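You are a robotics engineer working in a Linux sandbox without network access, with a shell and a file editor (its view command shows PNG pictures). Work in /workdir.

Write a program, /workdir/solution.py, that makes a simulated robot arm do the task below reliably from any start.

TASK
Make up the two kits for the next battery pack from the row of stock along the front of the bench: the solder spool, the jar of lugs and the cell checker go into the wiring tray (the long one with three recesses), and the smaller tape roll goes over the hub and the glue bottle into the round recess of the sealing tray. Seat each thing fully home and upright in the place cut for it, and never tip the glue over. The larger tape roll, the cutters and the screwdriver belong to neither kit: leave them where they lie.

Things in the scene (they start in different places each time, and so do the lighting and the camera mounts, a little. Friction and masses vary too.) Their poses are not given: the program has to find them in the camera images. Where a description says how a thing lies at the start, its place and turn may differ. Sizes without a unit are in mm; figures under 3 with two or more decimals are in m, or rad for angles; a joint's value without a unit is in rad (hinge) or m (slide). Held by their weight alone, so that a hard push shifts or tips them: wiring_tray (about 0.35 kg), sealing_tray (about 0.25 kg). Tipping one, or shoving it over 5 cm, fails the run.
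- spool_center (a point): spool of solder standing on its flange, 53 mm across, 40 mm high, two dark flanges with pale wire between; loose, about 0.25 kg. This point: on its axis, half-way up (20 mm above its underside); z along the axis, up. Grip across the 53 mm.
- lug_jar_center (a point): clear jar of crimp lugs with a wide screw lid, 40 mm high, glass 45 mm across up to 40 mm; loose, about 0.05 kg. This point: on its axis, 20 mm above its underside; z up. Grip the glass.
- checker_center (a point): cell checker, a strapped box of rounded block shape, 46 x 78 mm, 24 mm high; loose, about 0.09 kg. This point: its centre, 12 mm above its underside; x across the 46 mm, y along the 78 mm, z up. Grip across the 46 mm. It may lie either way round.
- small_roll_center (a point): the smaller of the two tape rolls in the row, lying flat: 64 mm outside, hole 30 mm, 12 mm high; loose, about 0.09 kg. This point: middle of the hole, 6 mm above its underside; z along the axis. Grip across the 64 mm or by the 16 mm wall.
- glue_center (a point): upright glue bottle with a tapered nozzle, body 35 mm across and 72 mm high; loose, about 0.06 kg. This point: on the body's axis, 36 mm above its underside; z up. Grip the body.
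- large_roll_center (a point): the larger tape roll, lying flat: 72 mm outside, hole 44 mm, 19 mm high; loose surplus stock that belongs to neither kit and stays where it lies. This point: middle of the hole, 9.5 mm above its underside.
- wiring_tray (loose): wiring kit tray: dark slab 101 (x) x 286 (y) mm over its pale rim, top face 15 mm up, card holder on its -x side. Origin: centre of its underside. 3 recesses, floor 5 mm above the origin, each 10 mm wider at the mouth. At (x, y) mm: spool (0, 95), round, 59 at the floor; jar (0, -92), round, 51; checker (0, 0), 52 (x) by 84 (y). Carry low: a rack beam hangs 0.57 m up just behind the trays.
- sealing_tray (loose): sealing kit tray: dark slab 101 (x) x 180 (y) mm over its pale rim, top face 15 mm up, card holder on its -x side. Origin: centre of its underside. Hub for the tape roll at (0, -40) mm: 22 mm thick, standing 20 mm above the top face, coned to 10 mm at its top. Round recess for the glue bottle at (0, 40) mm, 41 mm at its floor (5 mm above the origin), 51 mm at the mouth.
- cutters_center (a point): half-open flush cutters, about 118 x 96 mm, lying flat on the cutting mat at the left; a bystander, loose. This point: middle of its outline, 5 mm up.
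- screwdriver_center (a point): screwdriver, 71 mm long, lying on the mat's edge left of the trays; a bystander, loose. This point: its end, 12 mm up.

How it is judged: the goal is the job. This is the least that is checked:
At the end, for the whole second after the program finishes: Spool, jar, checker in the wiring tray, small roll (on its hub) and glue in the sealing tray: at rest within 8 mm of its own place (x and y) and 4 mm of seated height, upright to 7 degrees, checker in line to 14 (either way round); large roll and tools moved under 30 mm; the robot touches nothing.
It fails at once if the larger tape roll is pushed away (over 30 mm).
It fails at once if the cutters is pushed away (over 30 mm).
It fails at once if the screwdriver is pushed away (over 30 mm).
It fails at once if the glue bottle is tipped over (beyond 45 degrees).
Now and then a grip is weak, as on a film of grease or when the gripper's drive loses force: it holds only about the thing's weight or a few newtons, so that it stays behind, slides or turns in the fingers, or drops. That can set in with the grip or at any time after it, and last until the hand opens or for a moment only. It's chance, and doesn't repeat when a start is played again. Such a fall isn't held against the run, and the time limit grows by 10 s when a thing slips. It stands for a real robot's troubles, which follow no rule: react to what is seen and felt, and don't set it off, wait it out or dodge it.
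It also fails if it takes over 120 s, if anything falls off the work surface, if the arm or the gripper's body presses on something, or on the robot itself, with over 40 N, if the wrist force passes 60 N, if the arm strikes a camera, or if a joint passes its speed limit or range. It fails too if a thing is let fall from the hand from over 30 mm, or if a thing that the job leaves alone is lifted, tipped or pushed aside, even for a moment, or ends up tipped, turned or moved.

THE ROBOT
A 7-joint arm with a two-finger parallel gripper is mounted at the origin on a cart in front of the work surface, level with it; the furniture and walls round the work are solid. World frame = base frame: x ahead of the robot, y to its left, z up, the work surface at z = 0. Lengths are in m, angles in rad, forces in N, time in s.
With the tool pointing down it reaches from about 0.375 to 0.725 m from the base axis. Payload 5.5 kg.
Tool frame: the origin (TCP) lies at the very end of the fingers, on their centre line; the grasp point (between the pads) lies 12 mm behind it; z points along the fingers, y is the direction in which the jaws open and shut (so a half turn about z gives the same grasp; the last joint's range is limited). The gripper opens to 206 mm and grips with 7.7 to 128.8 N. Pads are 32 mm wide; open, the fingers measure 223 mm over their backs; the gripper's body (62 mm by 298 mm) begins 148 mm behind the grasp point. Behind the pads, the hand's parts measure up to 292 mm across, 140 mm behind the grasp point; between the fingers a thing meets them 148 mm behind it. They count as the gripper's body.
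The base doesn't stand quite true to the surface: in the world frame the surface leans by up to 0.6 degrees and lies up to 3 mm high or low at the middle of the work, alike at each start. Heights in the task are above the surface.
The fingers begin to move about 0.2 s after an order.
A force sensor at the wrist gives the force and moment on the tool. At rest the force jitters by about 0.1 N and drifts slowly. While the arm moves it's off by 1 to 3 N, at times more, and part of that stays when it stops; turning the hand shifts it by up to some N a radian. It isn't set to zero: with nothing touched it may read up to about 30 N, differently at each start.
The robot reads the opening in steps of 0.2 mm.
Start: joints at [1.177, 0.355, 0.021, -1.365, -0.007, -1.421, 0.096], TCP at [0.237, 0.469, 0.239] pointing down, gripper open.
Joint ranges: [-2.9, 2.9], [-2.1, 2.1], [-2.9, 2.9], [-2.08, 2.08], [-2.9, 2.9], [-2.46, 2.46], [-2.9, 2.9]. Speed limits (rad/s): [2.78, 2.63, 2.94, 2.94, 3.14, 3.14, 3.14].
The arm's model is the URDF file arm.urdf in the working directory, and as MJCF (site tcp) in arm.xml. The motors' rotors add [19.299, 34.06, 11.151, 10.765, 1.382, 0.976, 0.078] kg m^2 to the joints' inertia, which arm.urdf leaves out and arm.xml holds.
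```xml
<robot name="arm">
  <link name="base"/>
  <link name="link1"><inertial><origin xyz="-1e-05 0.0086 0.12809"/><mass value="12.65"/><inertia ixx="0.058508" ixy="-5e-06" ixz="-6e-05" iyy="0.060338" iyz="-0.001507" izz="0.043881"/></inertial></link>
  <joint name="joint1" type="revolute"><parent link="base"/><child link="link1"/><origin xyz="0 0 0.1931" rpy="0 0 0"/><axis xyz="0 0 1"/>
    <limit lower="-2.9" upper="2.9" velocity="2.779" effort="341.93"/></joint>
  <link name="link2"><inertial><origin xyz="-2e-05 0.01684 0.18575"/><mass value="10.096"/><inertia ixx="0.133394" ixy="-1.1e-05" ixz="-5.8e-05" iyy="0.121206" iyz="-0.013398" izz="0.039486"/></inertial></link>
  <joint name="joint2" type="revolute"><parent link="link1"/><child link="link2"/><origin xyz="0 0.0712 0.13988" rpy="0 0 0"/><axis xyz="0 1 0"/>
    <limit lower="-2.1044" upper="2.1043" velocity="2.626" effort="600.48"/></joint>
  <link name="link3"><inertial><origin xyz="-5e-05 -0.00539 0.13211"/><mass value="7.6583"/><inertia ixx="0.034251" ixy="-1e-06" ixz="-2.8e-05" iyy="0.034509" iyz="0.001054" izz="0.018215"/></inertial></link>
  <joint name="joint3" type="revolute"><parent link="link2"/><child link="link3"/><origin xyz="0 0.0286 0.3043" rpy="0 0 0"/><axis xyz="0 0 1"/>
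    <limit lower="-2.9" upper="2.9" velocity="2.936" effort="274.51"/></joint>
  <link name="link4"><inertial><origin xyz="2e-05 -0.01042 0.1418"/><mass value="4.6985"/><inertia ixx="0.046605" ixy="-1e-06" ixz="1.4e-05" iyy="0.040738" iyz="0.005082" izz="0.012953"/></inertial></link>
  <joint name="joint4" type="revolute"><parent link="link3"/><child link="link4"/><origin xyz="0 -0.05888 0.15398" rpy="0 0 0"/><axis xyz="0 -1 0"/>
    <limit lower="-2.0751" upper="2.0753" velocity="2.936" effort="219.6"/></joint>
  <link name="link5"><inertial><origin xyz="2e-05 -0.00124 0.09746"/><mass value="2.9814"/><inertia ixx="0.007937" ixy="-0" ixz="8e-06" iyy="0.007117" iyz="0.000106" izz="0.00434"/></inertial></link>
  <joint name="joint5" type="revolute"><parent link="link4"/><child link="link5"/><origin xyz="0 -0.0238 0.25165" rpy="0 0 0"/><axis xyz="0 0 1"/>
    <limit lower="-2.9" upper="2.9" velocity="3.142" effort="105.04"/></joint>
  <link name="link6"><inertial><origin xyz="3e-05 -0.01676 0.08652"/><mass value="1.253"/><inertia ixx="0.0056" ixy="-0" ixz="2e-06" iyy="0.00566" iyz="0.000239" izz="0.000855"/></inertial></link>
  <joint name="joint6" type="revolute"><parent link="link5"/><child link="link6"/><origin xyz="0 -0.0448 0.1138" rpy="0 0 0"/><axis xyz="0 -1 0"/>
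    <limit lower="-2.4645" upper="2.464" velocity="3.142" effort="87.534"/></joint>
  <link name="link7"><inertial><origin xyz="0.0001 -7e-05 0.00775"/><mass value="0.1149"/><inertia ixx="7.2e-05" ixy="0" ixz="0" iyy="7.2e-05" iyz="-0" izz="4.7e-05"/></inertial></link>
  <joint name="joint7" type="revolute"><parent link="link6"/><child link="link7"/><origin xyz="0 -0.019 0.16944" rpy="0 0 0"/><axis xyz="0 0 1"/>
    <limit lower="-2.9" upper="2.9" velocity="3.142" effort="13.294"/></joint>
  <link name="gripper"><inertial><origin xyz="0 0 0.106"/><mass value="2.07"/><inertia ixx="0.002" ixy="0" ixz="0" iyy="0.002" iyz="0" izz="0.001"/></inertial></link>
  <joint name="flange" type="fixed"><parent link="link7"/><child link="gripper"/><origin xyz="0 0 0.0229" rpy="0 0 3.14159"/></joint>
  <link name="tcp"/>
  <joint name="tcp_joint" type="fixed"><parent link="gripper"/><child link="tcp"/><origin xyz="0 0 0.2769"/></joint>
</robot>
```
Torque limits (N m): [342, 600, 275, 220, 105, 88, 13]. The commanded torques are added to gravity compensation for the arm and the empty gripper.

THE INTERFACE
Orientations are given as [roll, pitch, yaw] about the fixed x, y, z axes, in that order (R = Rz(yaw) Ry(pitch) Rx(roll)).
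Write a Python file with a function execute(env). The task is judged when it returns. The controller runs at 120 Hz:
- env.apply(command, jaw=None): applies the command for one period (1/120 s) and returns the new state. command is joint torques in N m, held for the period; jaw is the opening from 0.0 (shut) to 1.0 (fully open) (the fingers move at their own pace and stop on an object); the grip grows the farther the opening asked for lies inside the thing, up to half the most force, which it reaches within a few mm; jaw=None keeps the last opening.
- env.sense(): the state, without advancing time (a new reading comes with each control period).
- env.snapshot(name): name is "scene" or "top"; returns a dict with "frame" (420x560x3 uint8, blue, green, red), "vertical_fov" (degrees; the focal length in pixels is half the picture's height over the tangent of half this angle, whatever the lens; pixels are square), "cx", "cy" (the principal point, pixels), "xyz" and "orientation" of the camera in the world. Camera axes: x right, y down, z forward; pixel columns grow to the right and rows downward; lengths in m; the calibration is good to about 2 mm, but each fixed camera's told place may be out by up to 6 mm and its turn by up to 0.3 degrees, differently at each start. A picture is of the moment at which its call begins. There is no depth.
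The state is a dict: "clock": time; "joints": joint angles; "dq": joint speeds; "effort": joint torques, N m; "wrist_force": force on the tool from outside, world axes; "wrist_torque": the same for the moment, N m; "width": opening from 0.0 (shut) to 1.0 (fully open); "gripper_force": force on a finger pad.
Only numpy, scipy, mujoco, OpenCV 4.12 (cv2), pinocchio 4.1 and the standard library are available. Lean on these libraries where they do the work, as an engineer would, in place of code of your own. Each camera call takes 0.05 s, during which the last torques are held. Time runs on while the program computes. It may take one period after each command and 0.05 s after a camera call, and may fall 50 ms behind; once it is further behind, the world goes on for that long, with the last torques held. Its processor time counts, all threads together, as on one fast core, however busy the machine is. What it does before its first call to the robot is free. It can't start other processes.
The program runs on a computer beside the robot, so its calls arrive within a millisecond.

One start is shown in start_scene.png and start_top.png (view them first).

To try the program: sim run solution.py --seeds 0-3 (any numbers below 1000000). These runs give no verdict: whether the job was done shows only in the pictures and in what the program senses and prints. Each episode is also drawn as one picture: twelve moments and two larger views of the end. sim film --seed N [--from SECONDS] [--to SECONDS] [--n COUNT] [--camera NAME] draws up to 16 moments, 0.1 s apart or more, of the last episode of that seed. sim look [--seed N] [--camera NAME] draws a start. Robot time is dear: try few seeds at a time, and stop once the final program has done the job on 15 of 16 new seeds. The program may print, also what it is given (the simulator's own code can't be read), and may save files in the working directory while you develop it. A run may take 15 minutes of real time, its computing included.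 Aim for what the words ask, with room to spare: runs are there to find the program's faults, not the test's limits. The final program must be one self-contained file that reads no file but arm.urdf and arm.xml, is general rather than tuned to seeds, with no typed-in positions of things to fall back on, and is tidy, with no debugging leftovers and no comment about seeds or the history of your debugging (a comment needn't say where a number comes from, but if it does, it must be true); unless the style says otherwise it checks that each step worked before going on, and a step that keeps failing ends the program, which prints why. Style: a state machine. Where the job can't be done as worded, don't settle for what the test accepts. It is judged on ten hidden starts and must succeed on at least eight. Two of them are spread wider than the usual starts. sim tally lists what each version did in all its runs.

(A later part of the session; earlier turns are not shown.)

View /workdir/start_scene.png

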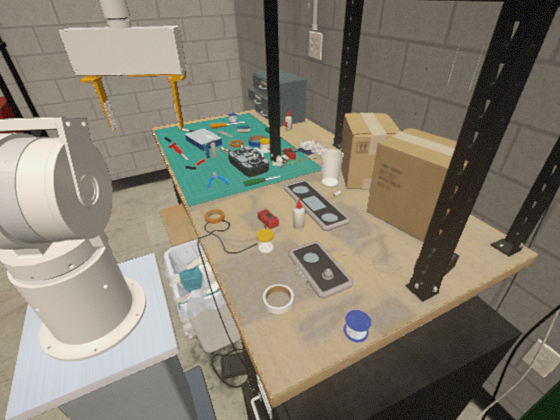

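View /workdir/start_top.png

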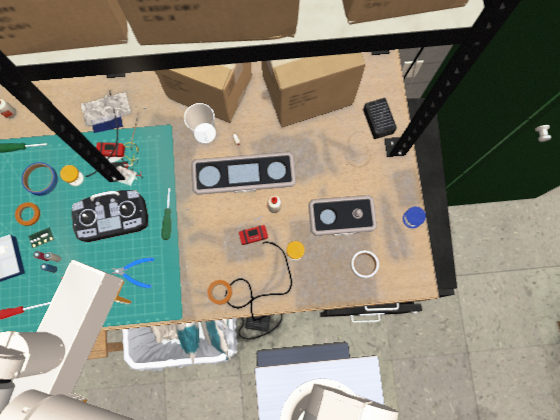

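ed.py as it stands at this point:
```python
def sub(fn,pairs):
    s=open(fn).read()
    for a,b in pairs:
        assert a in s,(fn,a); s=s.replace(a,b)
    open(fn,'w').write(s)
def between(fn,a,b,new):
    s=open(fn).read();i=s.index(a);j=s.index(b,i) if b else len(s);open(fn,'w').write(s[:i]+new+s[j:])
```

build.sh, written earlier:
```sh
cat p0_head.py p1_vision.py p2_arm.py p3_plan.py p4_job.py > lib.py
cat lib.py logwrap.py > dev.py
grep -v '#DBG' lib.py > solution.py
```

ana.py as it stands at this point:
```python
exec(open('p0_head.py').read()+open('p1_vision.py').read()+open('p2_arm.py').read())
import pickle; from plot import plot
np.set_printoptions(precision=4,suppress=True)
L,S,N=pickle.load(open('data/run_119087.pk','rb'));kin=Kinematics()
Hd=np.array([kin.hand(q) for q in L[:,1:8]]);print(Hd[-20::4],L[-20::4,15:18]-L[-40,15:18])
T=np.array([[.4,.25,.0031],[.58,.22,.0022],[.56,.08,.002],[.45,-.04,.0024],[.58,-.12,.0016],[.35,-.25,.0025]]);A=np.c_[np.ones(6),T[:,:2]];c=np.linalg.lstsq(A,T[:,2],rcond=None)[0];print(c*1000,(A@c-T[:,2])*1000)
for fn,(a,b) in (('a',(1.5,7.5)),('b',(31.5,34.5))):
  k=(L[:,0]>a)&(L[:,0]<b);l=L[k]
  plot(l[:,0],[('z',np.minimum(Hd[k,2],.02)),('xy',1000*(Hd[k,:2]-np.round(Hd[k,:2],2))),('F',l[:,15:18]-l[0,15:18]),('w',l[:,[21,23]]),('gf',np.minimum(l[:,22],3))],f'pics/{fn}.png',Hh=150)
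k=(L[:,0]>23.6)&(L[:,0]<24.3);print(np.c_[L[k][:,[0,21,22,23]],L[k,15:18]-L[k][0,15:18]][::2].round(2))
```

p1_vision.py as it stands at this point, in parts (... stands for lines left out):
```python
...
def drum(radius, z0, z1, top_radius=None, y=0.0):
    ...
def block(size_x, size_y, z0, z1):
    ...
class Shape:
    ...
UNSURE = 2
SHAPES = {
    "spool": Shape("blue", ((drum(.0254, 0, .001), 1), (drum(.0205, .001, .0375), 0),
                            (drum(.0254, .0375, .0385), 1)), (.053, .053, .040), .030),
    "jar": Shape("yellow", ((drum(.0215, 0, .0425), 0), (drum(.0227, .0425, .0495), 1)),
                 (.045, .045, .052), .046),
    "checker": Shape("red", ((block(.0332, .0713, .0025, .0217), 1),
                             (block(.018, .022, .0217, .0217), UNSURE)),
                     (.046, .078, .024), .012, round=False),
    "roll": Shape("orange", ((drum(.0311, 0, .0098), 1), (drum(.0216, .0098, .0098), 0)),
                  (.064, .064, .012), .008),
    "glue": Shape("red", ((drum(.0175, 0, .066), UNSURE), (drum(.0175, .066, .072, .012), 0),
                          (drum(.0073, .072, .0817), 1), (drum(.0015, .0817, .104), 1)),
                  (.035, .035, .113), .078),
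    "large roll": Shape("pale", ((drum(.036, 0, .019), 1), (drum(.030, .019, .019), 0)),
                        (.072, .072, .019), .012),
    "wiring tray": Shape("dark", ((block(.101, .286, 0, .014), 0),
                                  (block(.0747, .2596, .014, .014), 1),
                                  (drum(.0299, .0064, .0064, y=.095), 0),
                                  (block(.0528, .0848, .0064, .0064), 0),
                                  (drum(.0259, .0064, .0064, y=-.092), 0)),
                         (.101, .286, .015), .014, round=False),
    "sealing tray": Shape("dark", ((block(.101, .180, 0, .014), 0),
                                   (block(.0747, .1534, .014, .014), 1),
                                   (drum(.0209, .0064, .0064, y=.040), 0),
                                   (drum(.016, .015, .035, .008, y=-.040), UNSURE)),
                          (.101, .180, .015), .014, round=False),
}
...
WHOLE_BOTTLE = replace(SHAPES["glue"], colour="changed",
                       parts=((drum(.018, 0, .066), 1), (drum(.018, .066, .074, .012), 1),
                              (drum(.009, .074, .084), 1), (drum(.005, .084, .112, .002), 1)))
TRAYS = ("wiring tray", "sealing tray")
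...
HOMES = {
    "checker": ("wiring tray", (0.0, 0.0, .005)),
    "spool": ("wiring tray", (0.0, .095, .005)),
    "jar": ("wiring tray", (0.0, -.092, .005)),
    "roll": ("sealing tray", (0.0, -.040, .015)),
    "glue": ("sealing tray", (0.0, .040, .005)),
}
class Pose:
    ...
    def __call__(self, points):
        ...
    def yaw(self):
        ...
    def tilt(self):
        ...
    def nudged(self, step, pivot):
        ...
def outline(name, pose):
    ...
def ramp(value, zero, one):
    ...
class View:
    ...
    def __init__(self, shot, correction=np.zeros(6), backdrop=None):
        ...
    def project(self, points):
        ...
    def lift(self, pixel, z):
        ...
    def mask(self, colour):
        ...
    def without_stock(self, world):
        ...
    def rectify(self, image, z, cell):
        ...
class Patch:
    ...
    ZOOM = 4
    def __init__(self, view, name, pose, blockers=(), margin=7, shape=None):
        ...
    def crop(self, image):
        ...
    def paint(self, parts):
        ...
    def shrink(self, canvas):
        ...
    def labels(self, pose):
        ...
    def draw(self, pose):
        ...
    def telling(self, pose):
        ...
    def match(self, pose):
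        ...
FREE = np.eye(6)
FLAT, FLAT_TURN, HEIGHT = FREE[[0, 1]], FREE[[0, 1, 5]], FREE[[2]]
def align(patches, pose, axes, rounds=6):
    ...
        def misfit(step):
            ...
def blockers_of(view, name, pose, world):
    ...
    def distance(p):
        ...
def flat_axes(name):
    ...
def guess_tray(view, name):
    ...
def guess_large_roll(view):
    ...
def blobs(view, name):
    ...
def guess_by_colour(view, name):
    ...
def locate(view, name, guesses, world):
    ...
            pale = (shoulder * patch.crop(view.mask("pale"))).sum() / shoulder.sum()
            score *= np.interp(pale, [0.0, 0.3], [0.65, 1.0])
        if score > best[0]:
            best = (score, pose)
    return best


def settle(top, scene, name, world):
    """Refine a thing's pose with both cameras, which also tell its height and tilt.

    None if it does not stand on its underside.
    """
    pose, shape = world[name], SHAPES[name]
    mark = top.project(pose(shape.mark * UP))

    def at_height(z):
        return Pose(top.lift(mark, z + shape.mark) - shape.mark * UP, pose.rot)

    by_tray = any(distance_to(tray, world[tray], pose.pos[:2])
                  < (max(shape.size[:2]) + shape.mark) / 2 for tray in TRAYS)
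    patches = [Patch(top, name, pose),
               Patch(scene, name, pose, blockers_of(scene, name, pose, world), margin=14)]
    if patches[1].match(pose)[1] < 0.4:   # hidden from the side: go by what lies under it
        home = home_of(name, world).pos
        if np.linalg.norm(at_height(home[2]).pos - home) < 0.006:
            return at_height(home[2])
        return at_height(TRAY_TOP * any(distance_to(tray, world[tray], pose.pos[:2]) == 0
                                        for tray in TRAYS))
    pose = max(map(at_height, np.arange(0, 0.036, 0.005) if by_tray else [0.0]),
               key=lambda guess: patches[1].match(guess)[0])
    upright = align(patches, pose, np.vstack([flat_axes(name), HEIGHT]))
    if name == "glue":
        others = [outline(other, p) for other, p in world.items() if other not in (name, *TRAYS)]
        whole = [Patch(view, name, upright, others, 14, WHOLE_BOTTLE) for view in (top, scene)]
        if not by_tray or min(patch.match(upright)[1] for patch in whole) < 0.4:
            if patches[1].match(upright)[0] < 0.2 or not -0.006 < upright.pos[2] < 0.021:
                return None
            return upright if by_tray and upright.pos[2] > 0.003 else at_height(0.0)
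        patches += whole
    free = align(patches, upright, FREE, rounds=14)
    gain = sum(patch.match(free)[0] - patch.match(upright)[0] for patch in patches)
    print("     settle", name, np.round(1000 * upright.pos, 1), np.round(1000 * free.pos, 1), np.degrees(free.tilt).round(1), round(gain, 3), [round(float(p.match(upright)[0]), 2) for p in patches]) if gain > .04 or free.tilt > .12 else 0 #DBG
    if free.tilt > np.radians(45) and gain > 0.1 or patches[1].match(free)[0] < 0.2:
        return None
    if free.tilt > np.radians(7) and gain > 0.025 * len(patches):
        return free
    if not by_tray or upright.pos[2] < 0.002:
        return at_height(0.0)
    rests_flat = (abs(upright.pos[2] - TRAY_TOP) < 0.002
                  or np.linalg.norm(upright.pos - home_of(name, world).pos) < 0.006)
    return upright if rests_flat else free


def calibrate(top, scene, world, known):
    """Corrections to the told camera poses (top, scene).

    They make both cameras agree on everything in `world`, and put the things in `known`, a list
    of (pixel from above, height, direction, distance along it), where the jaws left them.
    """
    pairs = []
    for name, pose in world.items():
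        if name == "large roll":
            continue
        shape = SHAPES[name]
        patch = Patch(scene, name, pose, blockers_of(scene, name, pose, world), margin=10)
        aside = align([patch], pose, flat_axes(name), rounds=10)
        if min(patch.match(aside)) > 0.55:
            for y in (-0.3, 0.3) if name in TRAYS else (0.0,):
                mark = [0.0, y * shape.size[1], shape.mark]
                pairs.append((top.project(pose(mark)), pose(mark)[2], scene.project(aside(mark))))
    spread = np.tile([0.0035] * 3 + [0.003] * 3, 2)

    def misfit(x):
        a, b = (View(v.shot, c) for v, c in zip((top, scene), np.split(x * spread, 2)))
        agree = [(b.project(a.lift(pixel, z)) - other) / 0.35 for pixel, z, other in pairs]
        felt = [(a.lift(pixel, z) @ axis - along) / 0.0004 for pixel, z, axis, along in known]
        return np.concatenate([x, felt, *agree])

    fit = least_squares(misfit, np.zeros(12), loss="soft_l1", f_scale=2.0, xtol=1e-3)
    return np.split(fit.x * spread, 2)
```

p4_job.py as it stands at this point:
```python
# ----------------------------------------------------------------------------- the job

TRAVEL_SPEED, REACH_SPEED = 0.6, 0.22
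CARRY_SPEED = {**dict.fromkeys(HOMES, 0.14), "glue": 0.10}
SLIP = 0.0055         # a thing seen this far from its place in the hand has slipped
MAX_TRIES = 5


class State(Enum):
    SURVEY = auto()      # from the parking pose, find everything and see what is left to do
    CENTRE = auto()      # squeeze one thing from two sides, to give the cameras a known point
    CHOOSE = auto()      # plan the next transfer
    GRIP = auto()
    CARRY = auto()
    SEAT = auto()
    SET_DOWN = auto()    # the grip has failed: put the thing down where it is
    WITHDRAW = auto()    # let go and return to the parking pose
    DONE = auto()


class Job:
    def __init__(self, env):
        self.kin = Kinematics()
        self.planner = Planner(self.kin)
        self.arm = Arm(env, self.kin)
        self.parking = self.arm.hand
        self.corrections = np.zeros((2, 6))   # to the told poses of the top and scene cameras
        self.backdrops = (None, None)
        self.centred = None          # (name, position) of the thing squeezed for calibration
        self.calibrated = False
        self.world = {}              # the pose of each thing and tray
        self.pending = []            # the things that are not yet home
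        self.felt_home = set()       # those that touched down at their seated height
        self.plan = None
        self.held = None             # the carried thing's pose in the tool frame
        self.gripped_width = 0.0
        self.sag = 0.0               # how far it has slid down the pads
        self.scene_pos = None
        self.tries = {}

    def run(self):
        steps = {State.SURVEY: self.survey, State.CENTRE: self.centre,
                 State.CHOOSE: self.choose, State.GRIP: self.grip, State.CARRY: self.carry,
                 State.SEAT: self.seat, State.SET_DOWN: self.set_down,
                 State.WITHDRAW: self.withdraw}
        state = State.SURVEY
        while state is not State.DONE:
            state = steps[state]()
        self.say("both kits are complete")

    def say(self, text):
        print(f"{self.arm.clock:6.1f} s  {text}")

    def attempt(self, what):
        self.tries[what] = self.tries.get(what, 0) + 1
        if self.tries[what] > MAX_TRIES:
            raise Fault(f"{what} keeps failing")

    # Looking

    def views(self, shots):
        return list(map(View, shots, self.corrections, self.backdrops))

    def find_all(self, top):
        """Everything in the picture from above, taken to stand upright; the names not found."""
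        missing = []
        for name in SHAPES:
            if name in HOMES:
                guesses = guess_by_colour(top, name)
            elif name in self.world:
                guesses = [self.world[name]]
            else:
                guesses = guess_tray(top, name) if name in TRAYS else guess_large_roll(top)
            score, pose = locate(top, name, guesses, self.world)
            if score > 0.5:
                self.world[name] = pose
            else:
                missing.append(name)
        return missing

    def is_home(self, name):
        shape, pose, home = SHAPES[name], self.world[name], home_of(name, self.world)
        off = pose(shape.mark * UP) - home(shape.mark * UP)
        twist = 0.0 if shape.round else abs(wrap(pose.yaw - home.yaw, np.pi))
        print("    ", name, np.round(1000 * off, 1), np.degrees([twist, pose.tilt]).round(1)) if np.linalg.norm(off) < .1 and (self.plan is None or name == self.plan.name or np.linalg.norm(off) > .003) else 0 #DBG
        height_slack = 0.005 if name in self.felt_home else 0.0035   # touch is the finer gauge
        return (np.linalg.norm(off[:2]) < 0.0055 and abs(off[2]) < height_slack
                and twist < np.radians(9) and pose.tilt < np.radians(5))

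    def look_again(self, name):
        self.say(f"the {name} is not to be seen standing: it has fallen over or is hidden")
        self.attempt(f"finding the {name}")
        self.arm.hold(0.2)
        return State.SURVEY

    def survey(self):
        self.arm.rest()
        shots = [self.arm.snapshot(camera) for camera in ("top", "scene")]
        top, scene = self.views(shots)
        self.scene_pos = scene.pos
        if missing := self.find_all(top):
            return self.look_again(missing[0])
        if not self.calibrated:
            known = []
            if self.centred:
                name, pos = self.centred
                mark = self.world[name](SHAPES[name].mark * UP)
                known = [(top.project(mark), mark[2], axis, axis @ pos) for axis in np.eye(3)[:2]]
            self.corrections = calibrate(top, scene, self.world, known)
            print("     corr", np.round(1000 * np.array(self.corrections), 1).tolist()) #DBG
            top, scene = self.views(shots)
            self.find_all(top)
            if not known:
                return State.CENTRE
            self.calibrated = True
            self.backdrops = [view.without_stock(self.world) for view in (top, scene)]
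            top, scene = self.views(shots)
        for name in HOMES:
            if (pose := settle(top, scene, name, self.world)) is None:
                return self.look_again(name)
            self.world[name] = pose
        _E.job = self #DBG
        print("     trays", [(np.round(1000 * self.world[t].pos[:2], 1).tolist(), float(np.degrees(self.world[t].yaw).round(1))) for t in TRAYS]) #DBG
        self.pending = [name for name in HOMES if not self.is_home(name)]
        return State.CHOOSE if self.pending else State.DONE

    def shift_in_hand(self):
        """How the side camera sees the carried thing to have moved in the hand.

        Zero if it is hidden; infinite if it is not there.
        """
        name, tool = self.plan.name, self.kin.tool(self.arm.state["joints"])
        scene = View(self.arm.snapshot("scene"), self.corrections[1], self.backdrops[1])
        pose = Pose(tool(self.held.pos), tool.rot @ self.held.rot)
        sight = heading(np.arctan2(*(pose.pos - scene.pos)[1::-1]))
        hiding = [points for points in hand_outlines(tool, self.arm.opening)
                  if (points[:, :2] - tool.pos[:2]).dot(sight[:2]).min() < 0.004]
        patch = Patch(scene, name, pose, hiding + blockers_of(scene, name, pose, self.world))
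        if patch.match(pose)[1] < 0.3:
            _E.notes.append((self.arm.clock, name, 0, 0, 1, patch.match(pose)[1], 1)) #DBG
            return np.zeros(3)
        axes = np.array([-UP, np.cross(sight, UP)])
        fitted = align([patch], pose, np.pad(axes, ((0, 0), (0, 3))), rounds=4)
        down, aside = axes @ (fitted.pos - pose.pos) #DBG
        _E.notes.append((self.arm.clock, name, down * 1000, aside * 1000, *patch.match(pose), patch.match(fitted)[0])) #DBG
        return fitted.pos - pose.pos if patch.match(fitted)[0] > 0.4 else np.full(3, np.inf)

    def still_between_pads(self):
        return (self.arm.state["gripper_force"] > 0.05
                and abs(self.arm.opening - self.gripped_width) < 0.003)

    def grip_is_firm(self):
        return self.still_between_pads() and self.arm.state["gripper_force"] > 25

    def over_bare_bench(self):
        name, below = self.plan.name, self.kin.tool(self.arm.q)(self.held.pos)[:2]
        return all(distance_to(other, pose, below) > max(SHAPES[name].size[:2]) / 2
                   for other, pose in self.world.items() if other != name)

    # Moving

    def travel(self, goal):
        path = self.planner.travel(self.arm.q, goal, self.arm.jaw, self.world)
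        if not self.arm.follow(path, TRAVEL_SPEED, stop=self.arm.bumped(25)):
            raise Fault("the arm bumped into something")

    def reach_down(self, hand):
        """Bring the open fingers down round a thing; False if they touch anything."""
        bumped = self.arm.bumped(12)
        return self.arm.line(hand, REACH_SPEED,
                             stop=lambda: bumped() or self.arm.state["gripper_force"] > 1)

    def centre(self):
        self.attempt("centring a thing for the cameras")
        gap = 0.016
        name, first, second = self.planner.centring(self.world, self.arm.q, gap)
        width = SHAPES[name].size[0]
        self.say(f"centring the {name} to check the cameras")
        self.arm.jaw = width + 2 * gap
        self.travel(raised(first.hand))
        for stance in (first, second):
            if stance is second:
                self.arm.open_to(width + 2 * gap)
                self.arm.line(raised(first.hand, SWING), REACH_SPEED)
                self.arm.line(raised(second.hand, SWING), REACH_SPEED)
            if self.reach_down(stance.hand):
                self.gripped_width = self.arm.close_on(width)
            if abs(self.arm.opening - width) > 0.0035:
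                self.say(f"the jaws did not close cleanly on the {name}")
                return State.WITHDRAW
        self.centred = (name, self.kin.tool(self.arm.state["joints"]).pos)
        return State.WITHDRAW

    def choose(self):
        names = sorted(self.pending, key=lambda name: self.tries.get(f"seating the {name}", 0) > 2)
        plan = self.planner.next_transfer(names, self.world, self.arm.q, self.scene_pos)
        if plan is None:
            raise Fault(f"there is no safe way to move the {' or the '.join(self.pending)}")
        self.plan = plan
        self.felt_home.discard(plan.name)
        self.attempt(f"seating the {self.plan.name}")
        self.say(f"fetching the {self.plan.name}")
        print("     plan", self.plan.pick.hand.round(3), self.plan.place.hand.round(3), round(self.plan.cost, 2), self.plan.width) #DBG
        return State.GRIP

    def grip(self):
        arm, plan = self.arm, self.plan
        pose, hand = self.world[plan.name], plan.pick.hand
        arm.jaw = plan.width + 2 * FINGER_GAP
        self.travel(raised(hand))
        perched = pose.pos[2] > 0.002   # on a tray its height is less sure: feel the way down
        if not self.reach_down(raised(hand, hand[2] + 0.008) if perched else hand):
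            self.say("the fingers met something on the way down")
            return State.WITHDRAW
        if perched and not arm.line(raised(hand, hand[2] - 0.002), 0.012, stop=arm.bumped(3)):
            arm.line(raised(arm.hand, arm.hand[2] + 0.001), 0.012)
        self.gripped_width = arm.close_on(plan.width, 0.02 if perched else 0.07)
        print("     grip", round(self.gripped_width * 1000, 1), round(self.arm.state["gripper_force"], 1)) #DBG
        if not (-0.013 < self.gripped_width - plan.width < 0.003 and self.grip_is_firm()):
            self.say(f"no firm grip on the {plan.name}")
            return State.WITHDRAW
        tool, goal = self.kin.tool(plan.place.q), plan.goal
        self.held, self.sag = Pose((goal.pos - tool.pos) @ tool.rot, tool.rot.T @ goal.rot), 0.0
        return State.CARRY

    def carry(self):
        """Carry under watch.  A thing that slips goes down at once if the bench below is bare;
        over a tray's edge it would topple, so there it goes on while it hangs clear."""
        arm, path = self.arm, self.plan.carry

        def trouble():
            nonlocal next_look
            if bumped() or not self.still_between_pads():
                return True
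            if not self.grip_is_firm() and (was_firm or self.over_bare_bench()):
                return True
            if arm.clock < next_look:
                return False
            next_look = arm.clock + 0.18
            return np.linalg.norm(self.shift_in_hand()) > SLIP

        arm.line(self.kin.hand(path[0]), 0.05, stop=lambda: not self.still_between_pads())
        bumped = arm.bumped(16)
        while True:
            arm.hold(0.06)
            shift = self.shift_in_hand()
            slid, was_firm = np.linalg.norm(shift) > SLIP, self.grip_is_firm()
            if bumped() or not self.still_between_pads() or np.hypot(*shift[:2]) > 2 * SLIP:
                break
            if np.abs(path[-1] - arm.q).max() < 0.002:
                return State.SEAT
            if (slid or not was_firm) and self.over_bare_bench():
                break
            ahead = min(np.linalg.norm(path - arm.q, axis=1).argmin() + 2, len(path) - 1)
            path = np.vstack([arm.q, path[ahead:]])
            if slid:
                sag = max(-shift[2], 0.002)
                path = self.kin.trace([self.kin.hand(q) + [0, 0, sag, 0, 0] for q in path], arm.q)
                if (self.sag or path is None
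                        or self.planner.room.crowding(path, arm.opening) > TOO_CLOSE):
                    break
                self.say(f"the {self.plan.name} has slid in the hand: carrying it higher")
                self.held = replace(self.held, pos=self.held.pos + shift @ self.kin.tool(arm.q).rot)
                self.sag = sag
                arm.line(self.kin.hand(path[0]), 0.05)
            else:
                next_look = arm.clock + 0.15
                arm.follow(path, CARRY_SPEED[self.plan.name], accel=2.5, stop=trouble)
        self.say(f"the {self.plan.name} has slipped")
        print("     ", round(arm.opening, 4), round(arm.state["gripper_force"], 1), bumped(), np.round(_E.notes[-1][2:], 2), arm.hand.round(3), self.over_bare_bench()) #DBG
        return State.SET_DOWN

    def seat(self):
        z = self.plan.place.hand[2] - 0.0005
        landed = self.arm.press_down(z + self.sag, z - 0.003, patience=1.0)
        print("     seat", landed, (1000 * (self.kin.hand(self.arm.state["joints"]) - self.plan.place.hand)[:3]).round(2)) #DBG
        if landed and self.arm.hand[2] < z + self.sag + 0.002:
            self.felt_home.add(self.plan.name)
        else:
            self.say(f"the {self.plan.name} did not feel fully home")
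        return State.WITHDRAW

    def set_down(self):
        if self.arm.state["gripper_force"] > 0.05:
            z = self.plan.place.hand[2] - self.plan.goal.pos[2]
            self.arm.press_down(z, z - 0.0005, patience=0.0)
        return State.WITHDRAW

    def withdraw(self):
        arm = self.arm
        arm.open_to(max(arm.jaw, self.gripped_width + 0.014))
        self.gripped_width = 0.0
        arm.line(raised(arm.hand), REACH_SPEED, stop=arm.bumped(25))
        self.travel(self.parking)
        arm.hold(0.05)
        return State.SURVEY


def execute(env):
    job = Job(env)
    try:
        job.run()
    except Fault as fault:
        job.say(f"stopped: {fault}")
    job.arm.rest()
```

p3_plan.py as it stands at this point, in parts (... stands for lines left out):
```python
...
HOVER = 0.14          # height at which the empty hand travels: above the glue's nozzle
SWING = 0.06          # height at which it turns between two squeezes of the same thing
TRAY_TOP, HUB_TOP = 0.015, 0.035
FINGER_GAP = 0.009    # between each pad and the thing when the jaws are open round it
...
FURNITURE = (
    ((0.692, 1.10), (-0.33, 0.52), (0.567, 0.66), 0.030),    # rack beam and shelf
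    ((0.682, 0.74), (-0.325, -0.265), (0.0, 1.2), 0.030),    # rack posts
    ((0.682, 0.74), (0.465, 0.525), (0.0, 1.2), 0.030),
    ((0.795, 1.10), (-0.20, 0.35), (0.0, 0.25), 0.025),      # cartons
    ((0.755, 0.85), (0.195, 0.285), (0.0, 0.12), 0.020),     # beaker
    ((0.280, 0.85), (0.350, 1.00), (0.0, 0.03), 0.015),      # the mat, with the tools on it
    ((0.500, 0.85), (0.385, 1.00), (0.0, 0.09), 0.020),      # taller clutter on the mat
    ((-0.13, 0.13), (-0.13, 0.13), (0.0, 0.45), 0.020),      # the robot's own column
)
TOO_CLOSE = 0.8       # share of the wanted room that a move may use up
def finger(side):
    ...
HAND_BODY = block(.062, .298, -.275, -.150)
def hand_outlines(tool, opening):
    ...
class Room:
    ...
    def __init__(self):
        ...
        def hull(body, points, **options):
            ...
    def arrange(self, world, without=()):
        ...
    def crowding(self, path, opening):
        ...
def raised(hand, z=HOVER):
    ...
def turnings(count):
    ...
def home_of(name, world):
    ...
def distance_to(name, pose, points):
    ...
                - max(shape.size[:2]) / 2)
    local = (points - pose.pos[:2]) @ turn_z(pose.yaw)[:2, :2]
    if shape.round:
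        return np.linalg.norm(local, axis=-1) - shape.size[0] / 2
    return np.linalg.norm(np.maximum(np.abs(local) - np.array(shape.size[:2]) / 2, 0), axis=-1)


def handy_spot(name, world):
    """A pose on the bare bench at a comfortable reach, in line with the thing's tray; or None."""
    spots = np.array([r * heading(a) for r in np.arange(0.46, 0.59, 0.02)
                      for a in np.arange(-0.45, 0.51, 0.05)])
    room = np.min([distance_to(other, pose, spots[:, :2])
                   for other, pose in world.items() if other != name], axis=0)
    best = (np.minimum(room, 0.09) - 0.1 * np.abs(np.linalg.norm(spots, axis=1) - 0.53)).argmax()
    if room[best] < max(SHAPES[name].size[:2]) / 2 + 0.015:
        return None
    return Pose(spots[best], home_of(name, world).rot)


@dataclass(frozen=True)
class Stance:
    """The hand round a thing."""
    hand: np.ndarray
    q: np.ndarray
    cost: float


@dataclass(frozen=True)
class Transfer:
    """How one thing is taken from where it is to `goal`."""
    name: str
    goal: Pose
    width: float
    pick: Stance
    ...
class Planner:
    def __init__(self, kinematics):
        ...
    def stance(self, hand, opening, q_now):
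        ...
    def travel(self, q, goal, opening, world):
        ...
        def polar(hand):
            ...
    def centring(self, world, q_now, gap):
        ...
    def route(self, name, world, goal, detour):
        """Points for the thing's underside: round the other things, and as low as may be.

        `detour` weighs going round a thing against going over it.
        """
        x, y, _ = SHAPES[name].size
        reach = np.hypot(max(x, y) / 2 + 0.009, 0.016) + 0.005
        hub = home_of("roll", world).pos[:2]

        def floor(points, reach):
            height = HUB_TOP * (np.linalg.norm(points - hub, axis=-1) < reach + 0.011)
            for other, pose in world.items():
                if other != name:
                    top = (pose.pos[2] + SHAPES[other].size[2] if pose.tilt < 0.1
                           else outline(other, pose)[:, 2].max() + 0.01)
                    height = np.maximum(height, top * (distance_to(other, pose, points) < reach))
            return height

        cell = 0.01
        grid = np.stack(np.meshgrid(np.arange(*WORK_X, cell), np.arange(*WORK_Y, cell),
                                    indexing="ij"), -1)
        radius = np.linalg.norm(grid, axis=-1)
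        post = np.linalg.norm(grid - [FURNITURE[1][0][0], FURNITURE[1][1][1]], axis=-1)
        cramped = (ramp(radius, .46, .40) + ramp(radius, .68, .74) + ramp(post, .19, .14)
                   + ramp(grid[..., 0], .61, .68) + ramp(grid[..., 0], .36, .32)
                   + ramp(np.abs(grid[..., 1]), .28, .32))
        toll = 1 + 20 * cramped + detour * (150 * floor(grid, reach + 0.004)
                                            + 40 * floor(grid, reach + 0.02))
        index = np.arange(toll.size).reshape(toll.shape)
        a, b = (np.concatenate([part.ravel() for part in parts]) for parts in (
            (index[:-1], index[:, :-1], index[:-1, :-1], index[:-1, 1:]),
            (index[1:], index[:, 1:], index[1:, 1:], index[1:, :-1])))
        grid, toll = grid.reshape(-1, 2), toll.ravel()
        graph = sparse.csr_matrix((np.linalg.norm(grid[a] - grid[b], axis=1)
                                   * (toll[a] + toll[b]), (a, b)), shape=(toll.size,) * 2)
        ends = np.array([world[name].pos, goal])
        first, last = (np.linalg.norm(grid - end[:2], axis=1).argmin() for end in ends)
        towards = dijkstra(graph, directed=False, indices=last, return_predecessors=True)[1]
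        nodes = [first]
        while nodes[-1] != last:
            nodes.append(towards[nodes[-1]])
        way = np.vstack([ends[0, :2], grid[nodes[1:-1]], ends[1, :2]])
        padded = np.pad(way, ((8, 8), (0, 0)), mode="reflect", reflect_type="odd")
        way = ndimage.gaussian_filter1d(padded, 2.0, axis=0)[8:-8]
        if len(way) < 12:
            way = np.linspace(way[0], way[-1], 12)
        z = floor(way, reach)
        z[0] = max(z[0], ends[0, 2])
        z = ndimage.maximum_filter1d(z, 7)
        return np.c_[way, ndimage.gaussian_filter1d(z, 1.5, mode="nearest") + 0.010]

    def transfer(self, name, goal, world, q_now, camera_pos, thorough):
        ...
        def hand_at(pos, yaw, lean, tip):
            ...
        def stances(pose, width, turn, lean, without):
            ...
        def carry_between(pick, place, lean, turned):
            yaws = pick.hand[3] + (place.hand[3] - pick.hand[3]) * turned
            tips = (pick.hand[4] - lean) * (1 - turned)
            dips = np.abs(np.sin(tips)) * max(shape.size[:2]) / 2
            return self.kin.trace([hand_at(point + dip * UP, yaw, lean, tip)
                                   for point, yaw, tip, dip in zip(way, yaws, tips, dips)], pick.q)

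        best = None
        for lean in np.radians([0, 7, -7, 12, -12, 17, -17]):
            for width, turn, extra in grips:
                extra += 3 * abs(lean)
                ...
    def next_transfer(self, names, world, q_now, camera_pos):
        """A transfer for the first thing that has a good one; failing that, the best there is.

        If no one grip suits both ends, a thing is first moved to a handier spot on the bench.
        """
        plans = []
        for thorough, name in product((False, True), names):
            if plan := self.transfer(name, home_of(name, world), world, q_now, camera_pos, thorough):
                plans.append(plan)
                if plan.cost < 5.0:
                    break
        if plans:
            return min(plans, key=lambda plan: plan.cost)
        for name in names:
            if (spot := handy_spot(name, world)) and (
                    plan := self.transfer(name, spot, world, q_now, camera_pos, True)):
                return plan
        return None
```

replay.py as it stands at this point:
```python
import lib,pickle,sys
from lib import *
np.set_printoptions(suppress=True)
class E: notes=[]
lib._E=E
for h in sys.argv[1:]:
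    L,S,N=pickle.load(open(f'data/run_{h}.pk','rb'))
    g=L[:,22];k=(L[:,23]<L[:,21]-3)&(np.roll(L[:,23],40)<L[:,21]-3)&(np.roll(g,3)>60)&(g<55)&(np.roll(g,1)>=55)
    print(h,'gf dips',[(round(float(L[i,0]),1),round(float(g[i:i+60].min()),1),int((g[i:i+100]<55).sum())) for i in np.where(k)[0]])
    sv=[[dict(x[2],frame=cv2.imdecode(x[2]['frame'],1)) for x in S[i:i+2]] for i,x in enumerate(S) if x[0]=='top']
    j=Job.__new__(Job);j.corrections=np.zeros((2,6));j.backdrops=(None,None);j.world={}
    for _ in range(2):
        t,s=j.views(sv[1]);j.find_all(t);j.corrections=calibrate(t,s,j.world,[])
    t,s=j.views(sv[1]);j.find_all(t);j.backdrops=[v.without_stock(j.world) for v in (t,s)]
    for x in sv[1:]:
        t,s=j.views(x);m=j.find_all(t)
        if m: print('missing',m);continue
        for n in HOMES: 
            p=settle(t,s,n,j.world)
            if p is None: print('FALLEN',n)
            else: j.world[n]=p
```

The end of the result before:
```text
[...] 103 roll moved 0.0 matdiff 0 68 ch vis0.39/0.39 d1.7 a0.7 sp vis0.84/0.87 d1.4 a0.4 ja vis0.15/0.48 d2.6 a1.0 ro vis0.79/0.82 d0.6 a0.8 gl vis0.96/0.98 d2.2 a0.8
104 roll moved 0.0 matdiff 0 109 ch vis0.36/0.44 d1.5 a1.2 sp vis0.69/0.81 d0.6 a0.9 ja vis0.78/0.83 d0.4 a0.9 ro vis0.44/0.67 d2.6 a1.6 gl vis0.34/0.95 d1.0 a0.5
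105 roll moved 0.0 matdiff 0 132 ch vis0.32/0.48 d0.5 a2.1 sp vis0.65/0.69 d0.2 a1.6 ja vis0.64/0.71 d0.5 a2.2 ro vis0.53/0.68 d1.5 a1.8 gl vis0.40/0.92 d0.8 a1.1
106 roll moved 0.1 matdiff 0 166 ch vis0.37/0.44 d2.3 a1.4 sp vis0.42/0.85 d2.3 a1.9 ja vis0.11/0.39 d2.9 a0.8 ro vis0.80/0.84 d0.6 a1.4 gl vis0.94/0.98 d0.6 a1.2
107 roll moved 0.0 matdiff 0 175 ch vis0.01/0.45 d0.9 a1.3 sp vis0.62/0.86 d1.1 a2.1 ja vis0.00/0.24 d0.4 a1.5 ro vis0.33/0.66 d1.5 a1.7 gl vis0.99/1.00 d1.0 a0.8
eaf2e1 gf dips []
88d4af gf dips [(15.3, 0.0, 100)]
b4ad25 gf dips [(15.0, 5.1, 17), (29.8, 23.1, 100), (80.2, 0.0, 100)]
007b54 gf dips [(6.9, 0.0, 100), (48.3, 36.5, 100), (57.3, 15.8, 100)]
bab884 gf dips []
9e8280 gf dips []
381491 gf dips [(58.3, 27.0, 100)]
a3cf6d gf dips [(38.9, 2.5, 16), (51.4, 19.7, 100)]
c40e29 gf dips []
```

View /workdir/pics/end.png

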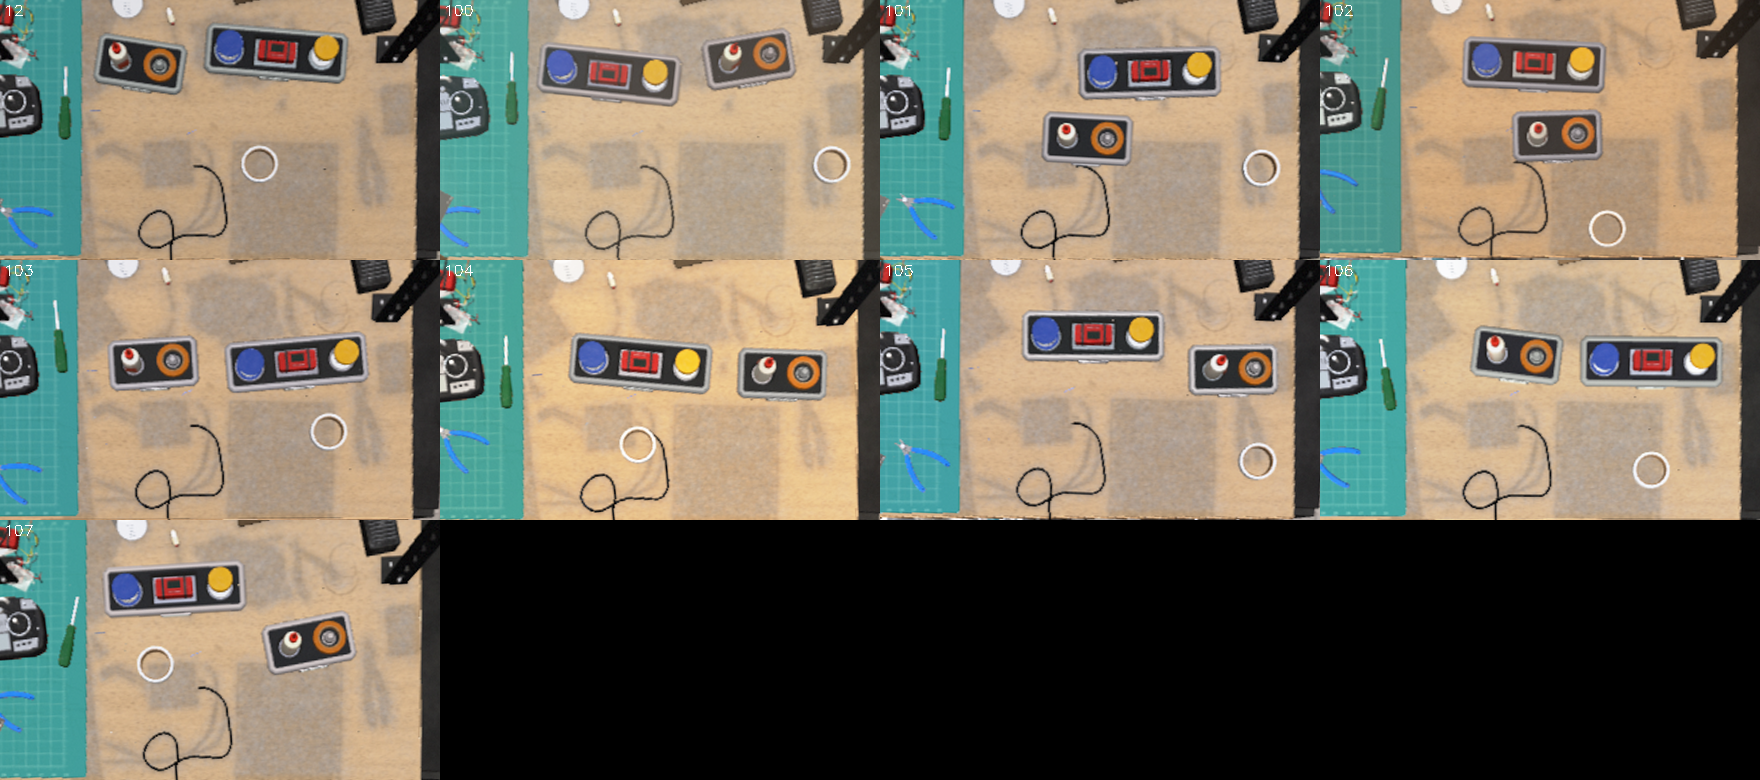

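```bash
cd /workdir; python3 - <<'E'
from ed import *
between('p1_vision.py','def settle(','def calibrate(','''def settle(top, scene, name, world, may_tilt):
    """Refine the pose of a thing that has been handled, with both cameras.

    Together they also tell its height and tilt.  None if it does not stand on its underside.
    """
    pose, shape, home = world[name], SHAPES[name], home_of(name, world).pos
    mark = top.project(pose(shape.mark * UP))

    def at_height(z):
        return Pose(top.lift(mark, z + shape.mark) - shape.mark * UP, pose.rot)

    to_tray = min(distance_to(tray, world[tray], pose.pos[:2]) for tray in TRAYS)
    by_tray = to_tray < (max(shape.size[:2]) + shape.mark) / 2
    patches = [Patch(top, name, pose),
               Patch(scene, name, pose, blockers_of(scene, name, pose, world), margin=14)]
    if patches[1].match(pose)[1] < 0.4:   # hidden from the side: go by what lies under it
        seated = at_height(home[2])
        if np.linalg.norm(seated.pos - home) < 0.006:
            return seated
        return at_height(TRAY_TOP * (to_tray == 0))
    pose = max(map(at_height, np.arange(0, 0.036, 0.005) if by_tray else [0.0]),
               key=lambda guess: patches[1].match(guess)[0])
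    upright = align(patches, pose, np.vstack([flat_axes(name), HEIGHT]))
    if not by_tray:
        stands = patches[1].match(upright)[0] > 0.25 and abs(upright.pos[2]) < 0.007
        return at_height(0.0) if stands else None
    at_home = np.linalg.norm(upright.pos - home) < 0.006
    if at_home and not (may_tilt and shape.size[2] > 0.03):   # flat things cannot lean there
        return upright
    if name == "glue":
        others = [outline(other, p) for other, p in world.items() if other not in (name, *TRAYS)]
        whole = [Patch(view, name, upright, others, 14, WHOLE_BOTTLE) for view in (top, scene)]
        if min(patch.match(upright)[1] for patch in whole) < 0.4:
            return upright if upright.pos[2] > 0.003 else at_height(0.0)
        patches += whole
    free = align(patches, upright, FREE, rounds=14)
    gain = sum(patch.match(free)[0] - patch.match(upright)[0] for patch in patches)
    print("     settle", name, np.round(1000 * upright.pos, 1), np.round(1000 * free.pos, 1), np.degrees(free.tilt).round(1), round(gain, 3), [round(float(p.match(upright)[0]), 2) for p in patches]) #DBG
    if (free.tilt > np.radians(45) and gain > 0.1) or patches[1].match(free)[0] < 0.2:
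        return None
    # Leaning on a tray raises the middle of the underside; a fit without that is noise.
    raised_by = free.pos[2] - home[2] * at_home
    if free.tilt > np.radians(7) and gain > 0.025 * len(patches) and raised_by > 0.002:
        return free
    if upright.pos[2] < 0.003:
        return at_height(0.0)
    return upright if at_home or abs(upright.pos[2] - TRAY_TOP) < 0.002 else free


''')
sub('p4_job.py',[("""        for name in HOMES:
            if (pose := settle(top, scene, name, self.world)) is None:
""","""        for name in self.handled:
            pose = settle(top, scene, name, self.world, may_tilt=name not in self.felt_home)
            if pose is None:
"""),("        self.felt_home = set()  ","        self.handled = set()         # those that the hand has gone for\n        self.felt_home = set()  "),
("        self.felt_home.discard(plan.name)\n","        self.handled.add(plan.name)\n        self.felt_home.discard(plan.name)\n"),
("""            self.backdrops = [view.without_stock(self.world) for view in (top, scene)]
            top, scene = self.views(shots)
""","""            self.backdrops = [view.without_stock(self.world) for view in (top, scene)]
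"""),
("""        height_slack = 0.005 if name in self.felt_home else 0.0035   # touch is the finer gauge
""","""        # Touch gauges height better than the cameras, which see the seated checker a little high.
        height_slack = 0.005 if name in self.felt_home or name == "checker" else 0.0035
"""),
('["gripper_force"] > 25','["gripper_force"] > 45'),("TRAVEL_SPEED, REACH_SPEED = 0.6,","TRAVEL_SPEED, REACH_SPEED = 0.75,"),
("""            self.arm.press_down(z, z - 0.0005, patience=0.0)""","""            hand = self.arm.hand
            if hand[2] > z + 0.06 and self.over_bare_bench():
                self.arm.line(hand + [0, 0, z + 0.05 - hand[2], 0, 0], 0.1)
            self.arm.press_down(z, z - 0.0005, patience=0.0)"""),
])
sub('p3_plan.py',[("""        def floor(points, reach):
            height = HUB_TOP * (np.linalg.norm(points - hub, axis=-1) < reach + 0.011)
""","""        def floor(points, spare):
            height = HUB_TOP * (np.linalg.norm(points - hub, axis=-1) < reach + spare + 0.011)
"""),
("""                    height = np.maximum(height, top * (distance_to(other, pose, points) < reach))
""","""                    # A close neighbour need not be climbed over, only not be approached.
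                    berth = np.clip(distance_to(other, pose, world[name].pos[:2]) - 0.003,
                                    own + 0.004, reach) + spare
                    height = np.maximum(height, top * (distance_to(other, pose, points) < berth))
"""),
("        reach = np.hypot(max","        own = x / 2 if SHAPES[name].round else np.hypot(x, y) / 2\n        reach = np.hypot(max"),
("floor(grid, reach + 0.004)\n                                            + 40 * floor(grid, reach + 0.02))","floor(grid, 0.004) + 40 * floor(grid, 0.02))"),("floor(way, reach)","floor(way, 0.0)"),
("extra += 3 * abs(lean)","extra += 3 * abs(lean) + 80 * max(way[:, 2].max() - 0.055, 0.0)"),
("""            if (spot := handy_spot(name, world)) and (
                    plan := self.transfer(name, spot, world, q_now, camera_pos, True)):
                return plan
""","""            for spot in handy_spots(name, world):
                onward = self.transfer(name, home_of(name, world), {**world, name: spot}, q_now,
                                       camera_pos, False)
                if onward and (plan := self.transfer(name, spot, world, q_now, camera_pos, True)):
                    return plan
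""")])
between('p3_plan.py','def handy_spot','@dataclass(frozen=True)\nclass Stance','''def handy_spots(name, world):
    """A few poses on the bare bench, at a comfortable reach and not far from the thing."""
    spots = np.array([r * heading(a) for r in np.arange(0.46, 0.59, 0.03)
                      for a in np.arange(-0.45, 0.51, 0.08)])
    room = np.min([distance_to(other, pose, spots[:, :2])
                   for other, pose in world.items() if other != name], axis=0)
    merit = (np.minimum(room, 0.08) - 0.2 * np.abs(np.linalg.norm(spots, axis=1) - 0.53)
             - 0.03 * np.linalg.norm(spots - world[name].pos, axis=1))
    return [Pose(spots[k], turn_z(home_of(name, world).yaw + turn))
            for k in np.argsort(-merit)[:4] for turn in (np.pi / 2, 0.0)
            if room[k] > max(SHAPES[name].size[:2]) / 2 + 0.015]


''')
sub('replay.py',[("settle(t,s,n,j.world)","settle(t,s,n,j.world,True) if np.linalg.norm(j.world[n].pos-w0[n].pos)>.004 else j.world[n]"),("    for x in sv[1:]:","    w0=dict(j.world)\n    for x in sv[1:]:")])
s=open('p3_plan.py').read()
E
sh build.sh; python3 replay.py 14b366 f5000c 4ccc5d $(grep LOG o3.txt | awk '{print $2}') | awk '!/settle/ || $(NF-3)+0>=0 {print}' | cut -c1-130 | python3 -c "
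import sys,re
for l in sys.stdin:
    m=re.search(r'\] ([\d.]+) (-?[\d.]+) \[',l)
    if not m or (float(m[1])>6.5 or float(m[2])>.04): print(l,end='')"
for k in 0 1 2 3; do OMP_NUM_THREADS=1 OPENBLAS_NUM_THREADS=1 python3 mc.py ${k}00 ${k}99 > mc$k.txt 2>&1 & done; wait; cat mc?.txt
```

```text
14b366 gf dips [(15.3, 6.4, 17), (23.8, 34.1, 31), (77.2, 25.4, 100)]
     settle spool [543.5 273.3   9.5] [556.3 271.1  13.5] 29.6 0.484 [0.77, 0.54]
     settle jar [577.4  68.3  10.2] [566.4  70.2  11.1] 14.3 0.09 [0.93, 0.8]
FALLEN glue
     settle glue [ 575.8 -149.1   -0.3] [ 528.2 -186.3    7.6] 54.5 0.611 [0.62, 0.0, 0.37, 0.34]
FALLEN glue
f5000c gf dips [(49.2, 0.0, 100), (54.8, 8.3, 100)]
     settle spool [525.6 247.5   7.7] [534.1 247.    9.2] 19.6 0.283 [0.85, 0.65]
     settle roll [ 487.1 -106.5    7. ] [ 488.6 -106.7    7.3] 13.5 0.127 [0.88, 0.78]
4ccc5d gf dips []
     settle checker [646.4 -20.2  10.7] [647.  -19.   11.6] 8.0 0.04 [0.9, 0.85]
     settle checker [646.3 -24.6  10.6] [646.5 -23.2  11. ] 7.1 0.035 [0.9, 0.86]
     settle spool [594.2  55.5   9.1] [606.1  55.2  13.3] 31.7 0.406 [0.84, 0.57]
     settle spool [594.4  55.7   8.5] [605.9  55.6  13.1] 31.1 0.397 [0.84, 0.57]
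     settle spool [594.4  55.7   8.8] [605.9  55.3  13.3] 31.2 0.4 [0.84, 0.57]
     settle spool [593.9  55.6   9.1] [605.8  55.3  13.2] 31.2 0.406 [0.84, 0.57]
FALLEN glue
     settle spool [594.   55.6   9.2] [605.9  55.2  13.2] 31.1 0.403 [0.84, 0.57]
FALLEN glue
     settle spool [594.2  55.6   9. ] [605.9  55.2  13.2] 31.1 0.399 [0.84, 0.57]
FALLEN glue
     settle spool [594.3  55.7   8.8] [605.9  55.3  13.2] 31.1 0.399 [0.84, 0.57]
FALLEN glue
     settle spool [594.1  55.6   9.1] [605.9  55.2  13.3] 31.1 0.399 [0.84, 0.57]
FALLEN glue
     settle spool [594.   55.5   9.2] [605.9  55.1  13. ] 31.1 0.402 [0.84, 0.57]
FALLEN glue
eaf2e1 gf dips []
88d4af gf dips [(15.3, 0.0, 100)]
     settle jar [649.1  77.8   5.4] [644.4  80.4   5.7] 6.7 0.011 [0.91, 0.9]
     settle jar [649.   77.8   5.5] [644.2  81.1   5.8] 7.3 0.011 [0.9, 0.89]
b4ad25 gf dips [(15.0, 5.1, 17), (29.8, 23.1, 100), (80.2, 0.0, 100)]
007b54 gf dips [(6.9, 0.0, 100), (48.3, 36.5, 100), (57.3, 15.8, 100)]
bab884 gf dips []
9e8280 gf dips []
381491 gf dips [(58.3, 27.0, 100)]
a3cf6d gf dips [(38.9, 2.5, 16), (51.4, 19.7, 100)]
c40e29 gf dips []
43 stage checker [0.422 0.03  0.   ] -2.82
77 stage checker [0.383 0.159 0.   ] -2.66
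bad 0 0.06040185354124741 0.3966199070000016
115 stage checker [ 0.344 -0.257  0.   ] -0.41
181 stage checker [0.412 0.045 0.   ] 0.36
bad 0 0.0618501937404426 0.477105066
223 stage checker [0.351 0.219 0.   ] 0.64
274 stage checker [0.324 0.218 0.   ] 1.04
275 there is no clear way to [0.236 0.469 0.234]
276 stage checker [ 0.43  -0.275  0.   ] -0.59
bad 1 0.059002476809330656 0.3888958599999981
369 stage checker [ 0.36  -0.276  0.   ] -0.82
bad 0 0.0614492554153225 0.3685313380000004
```

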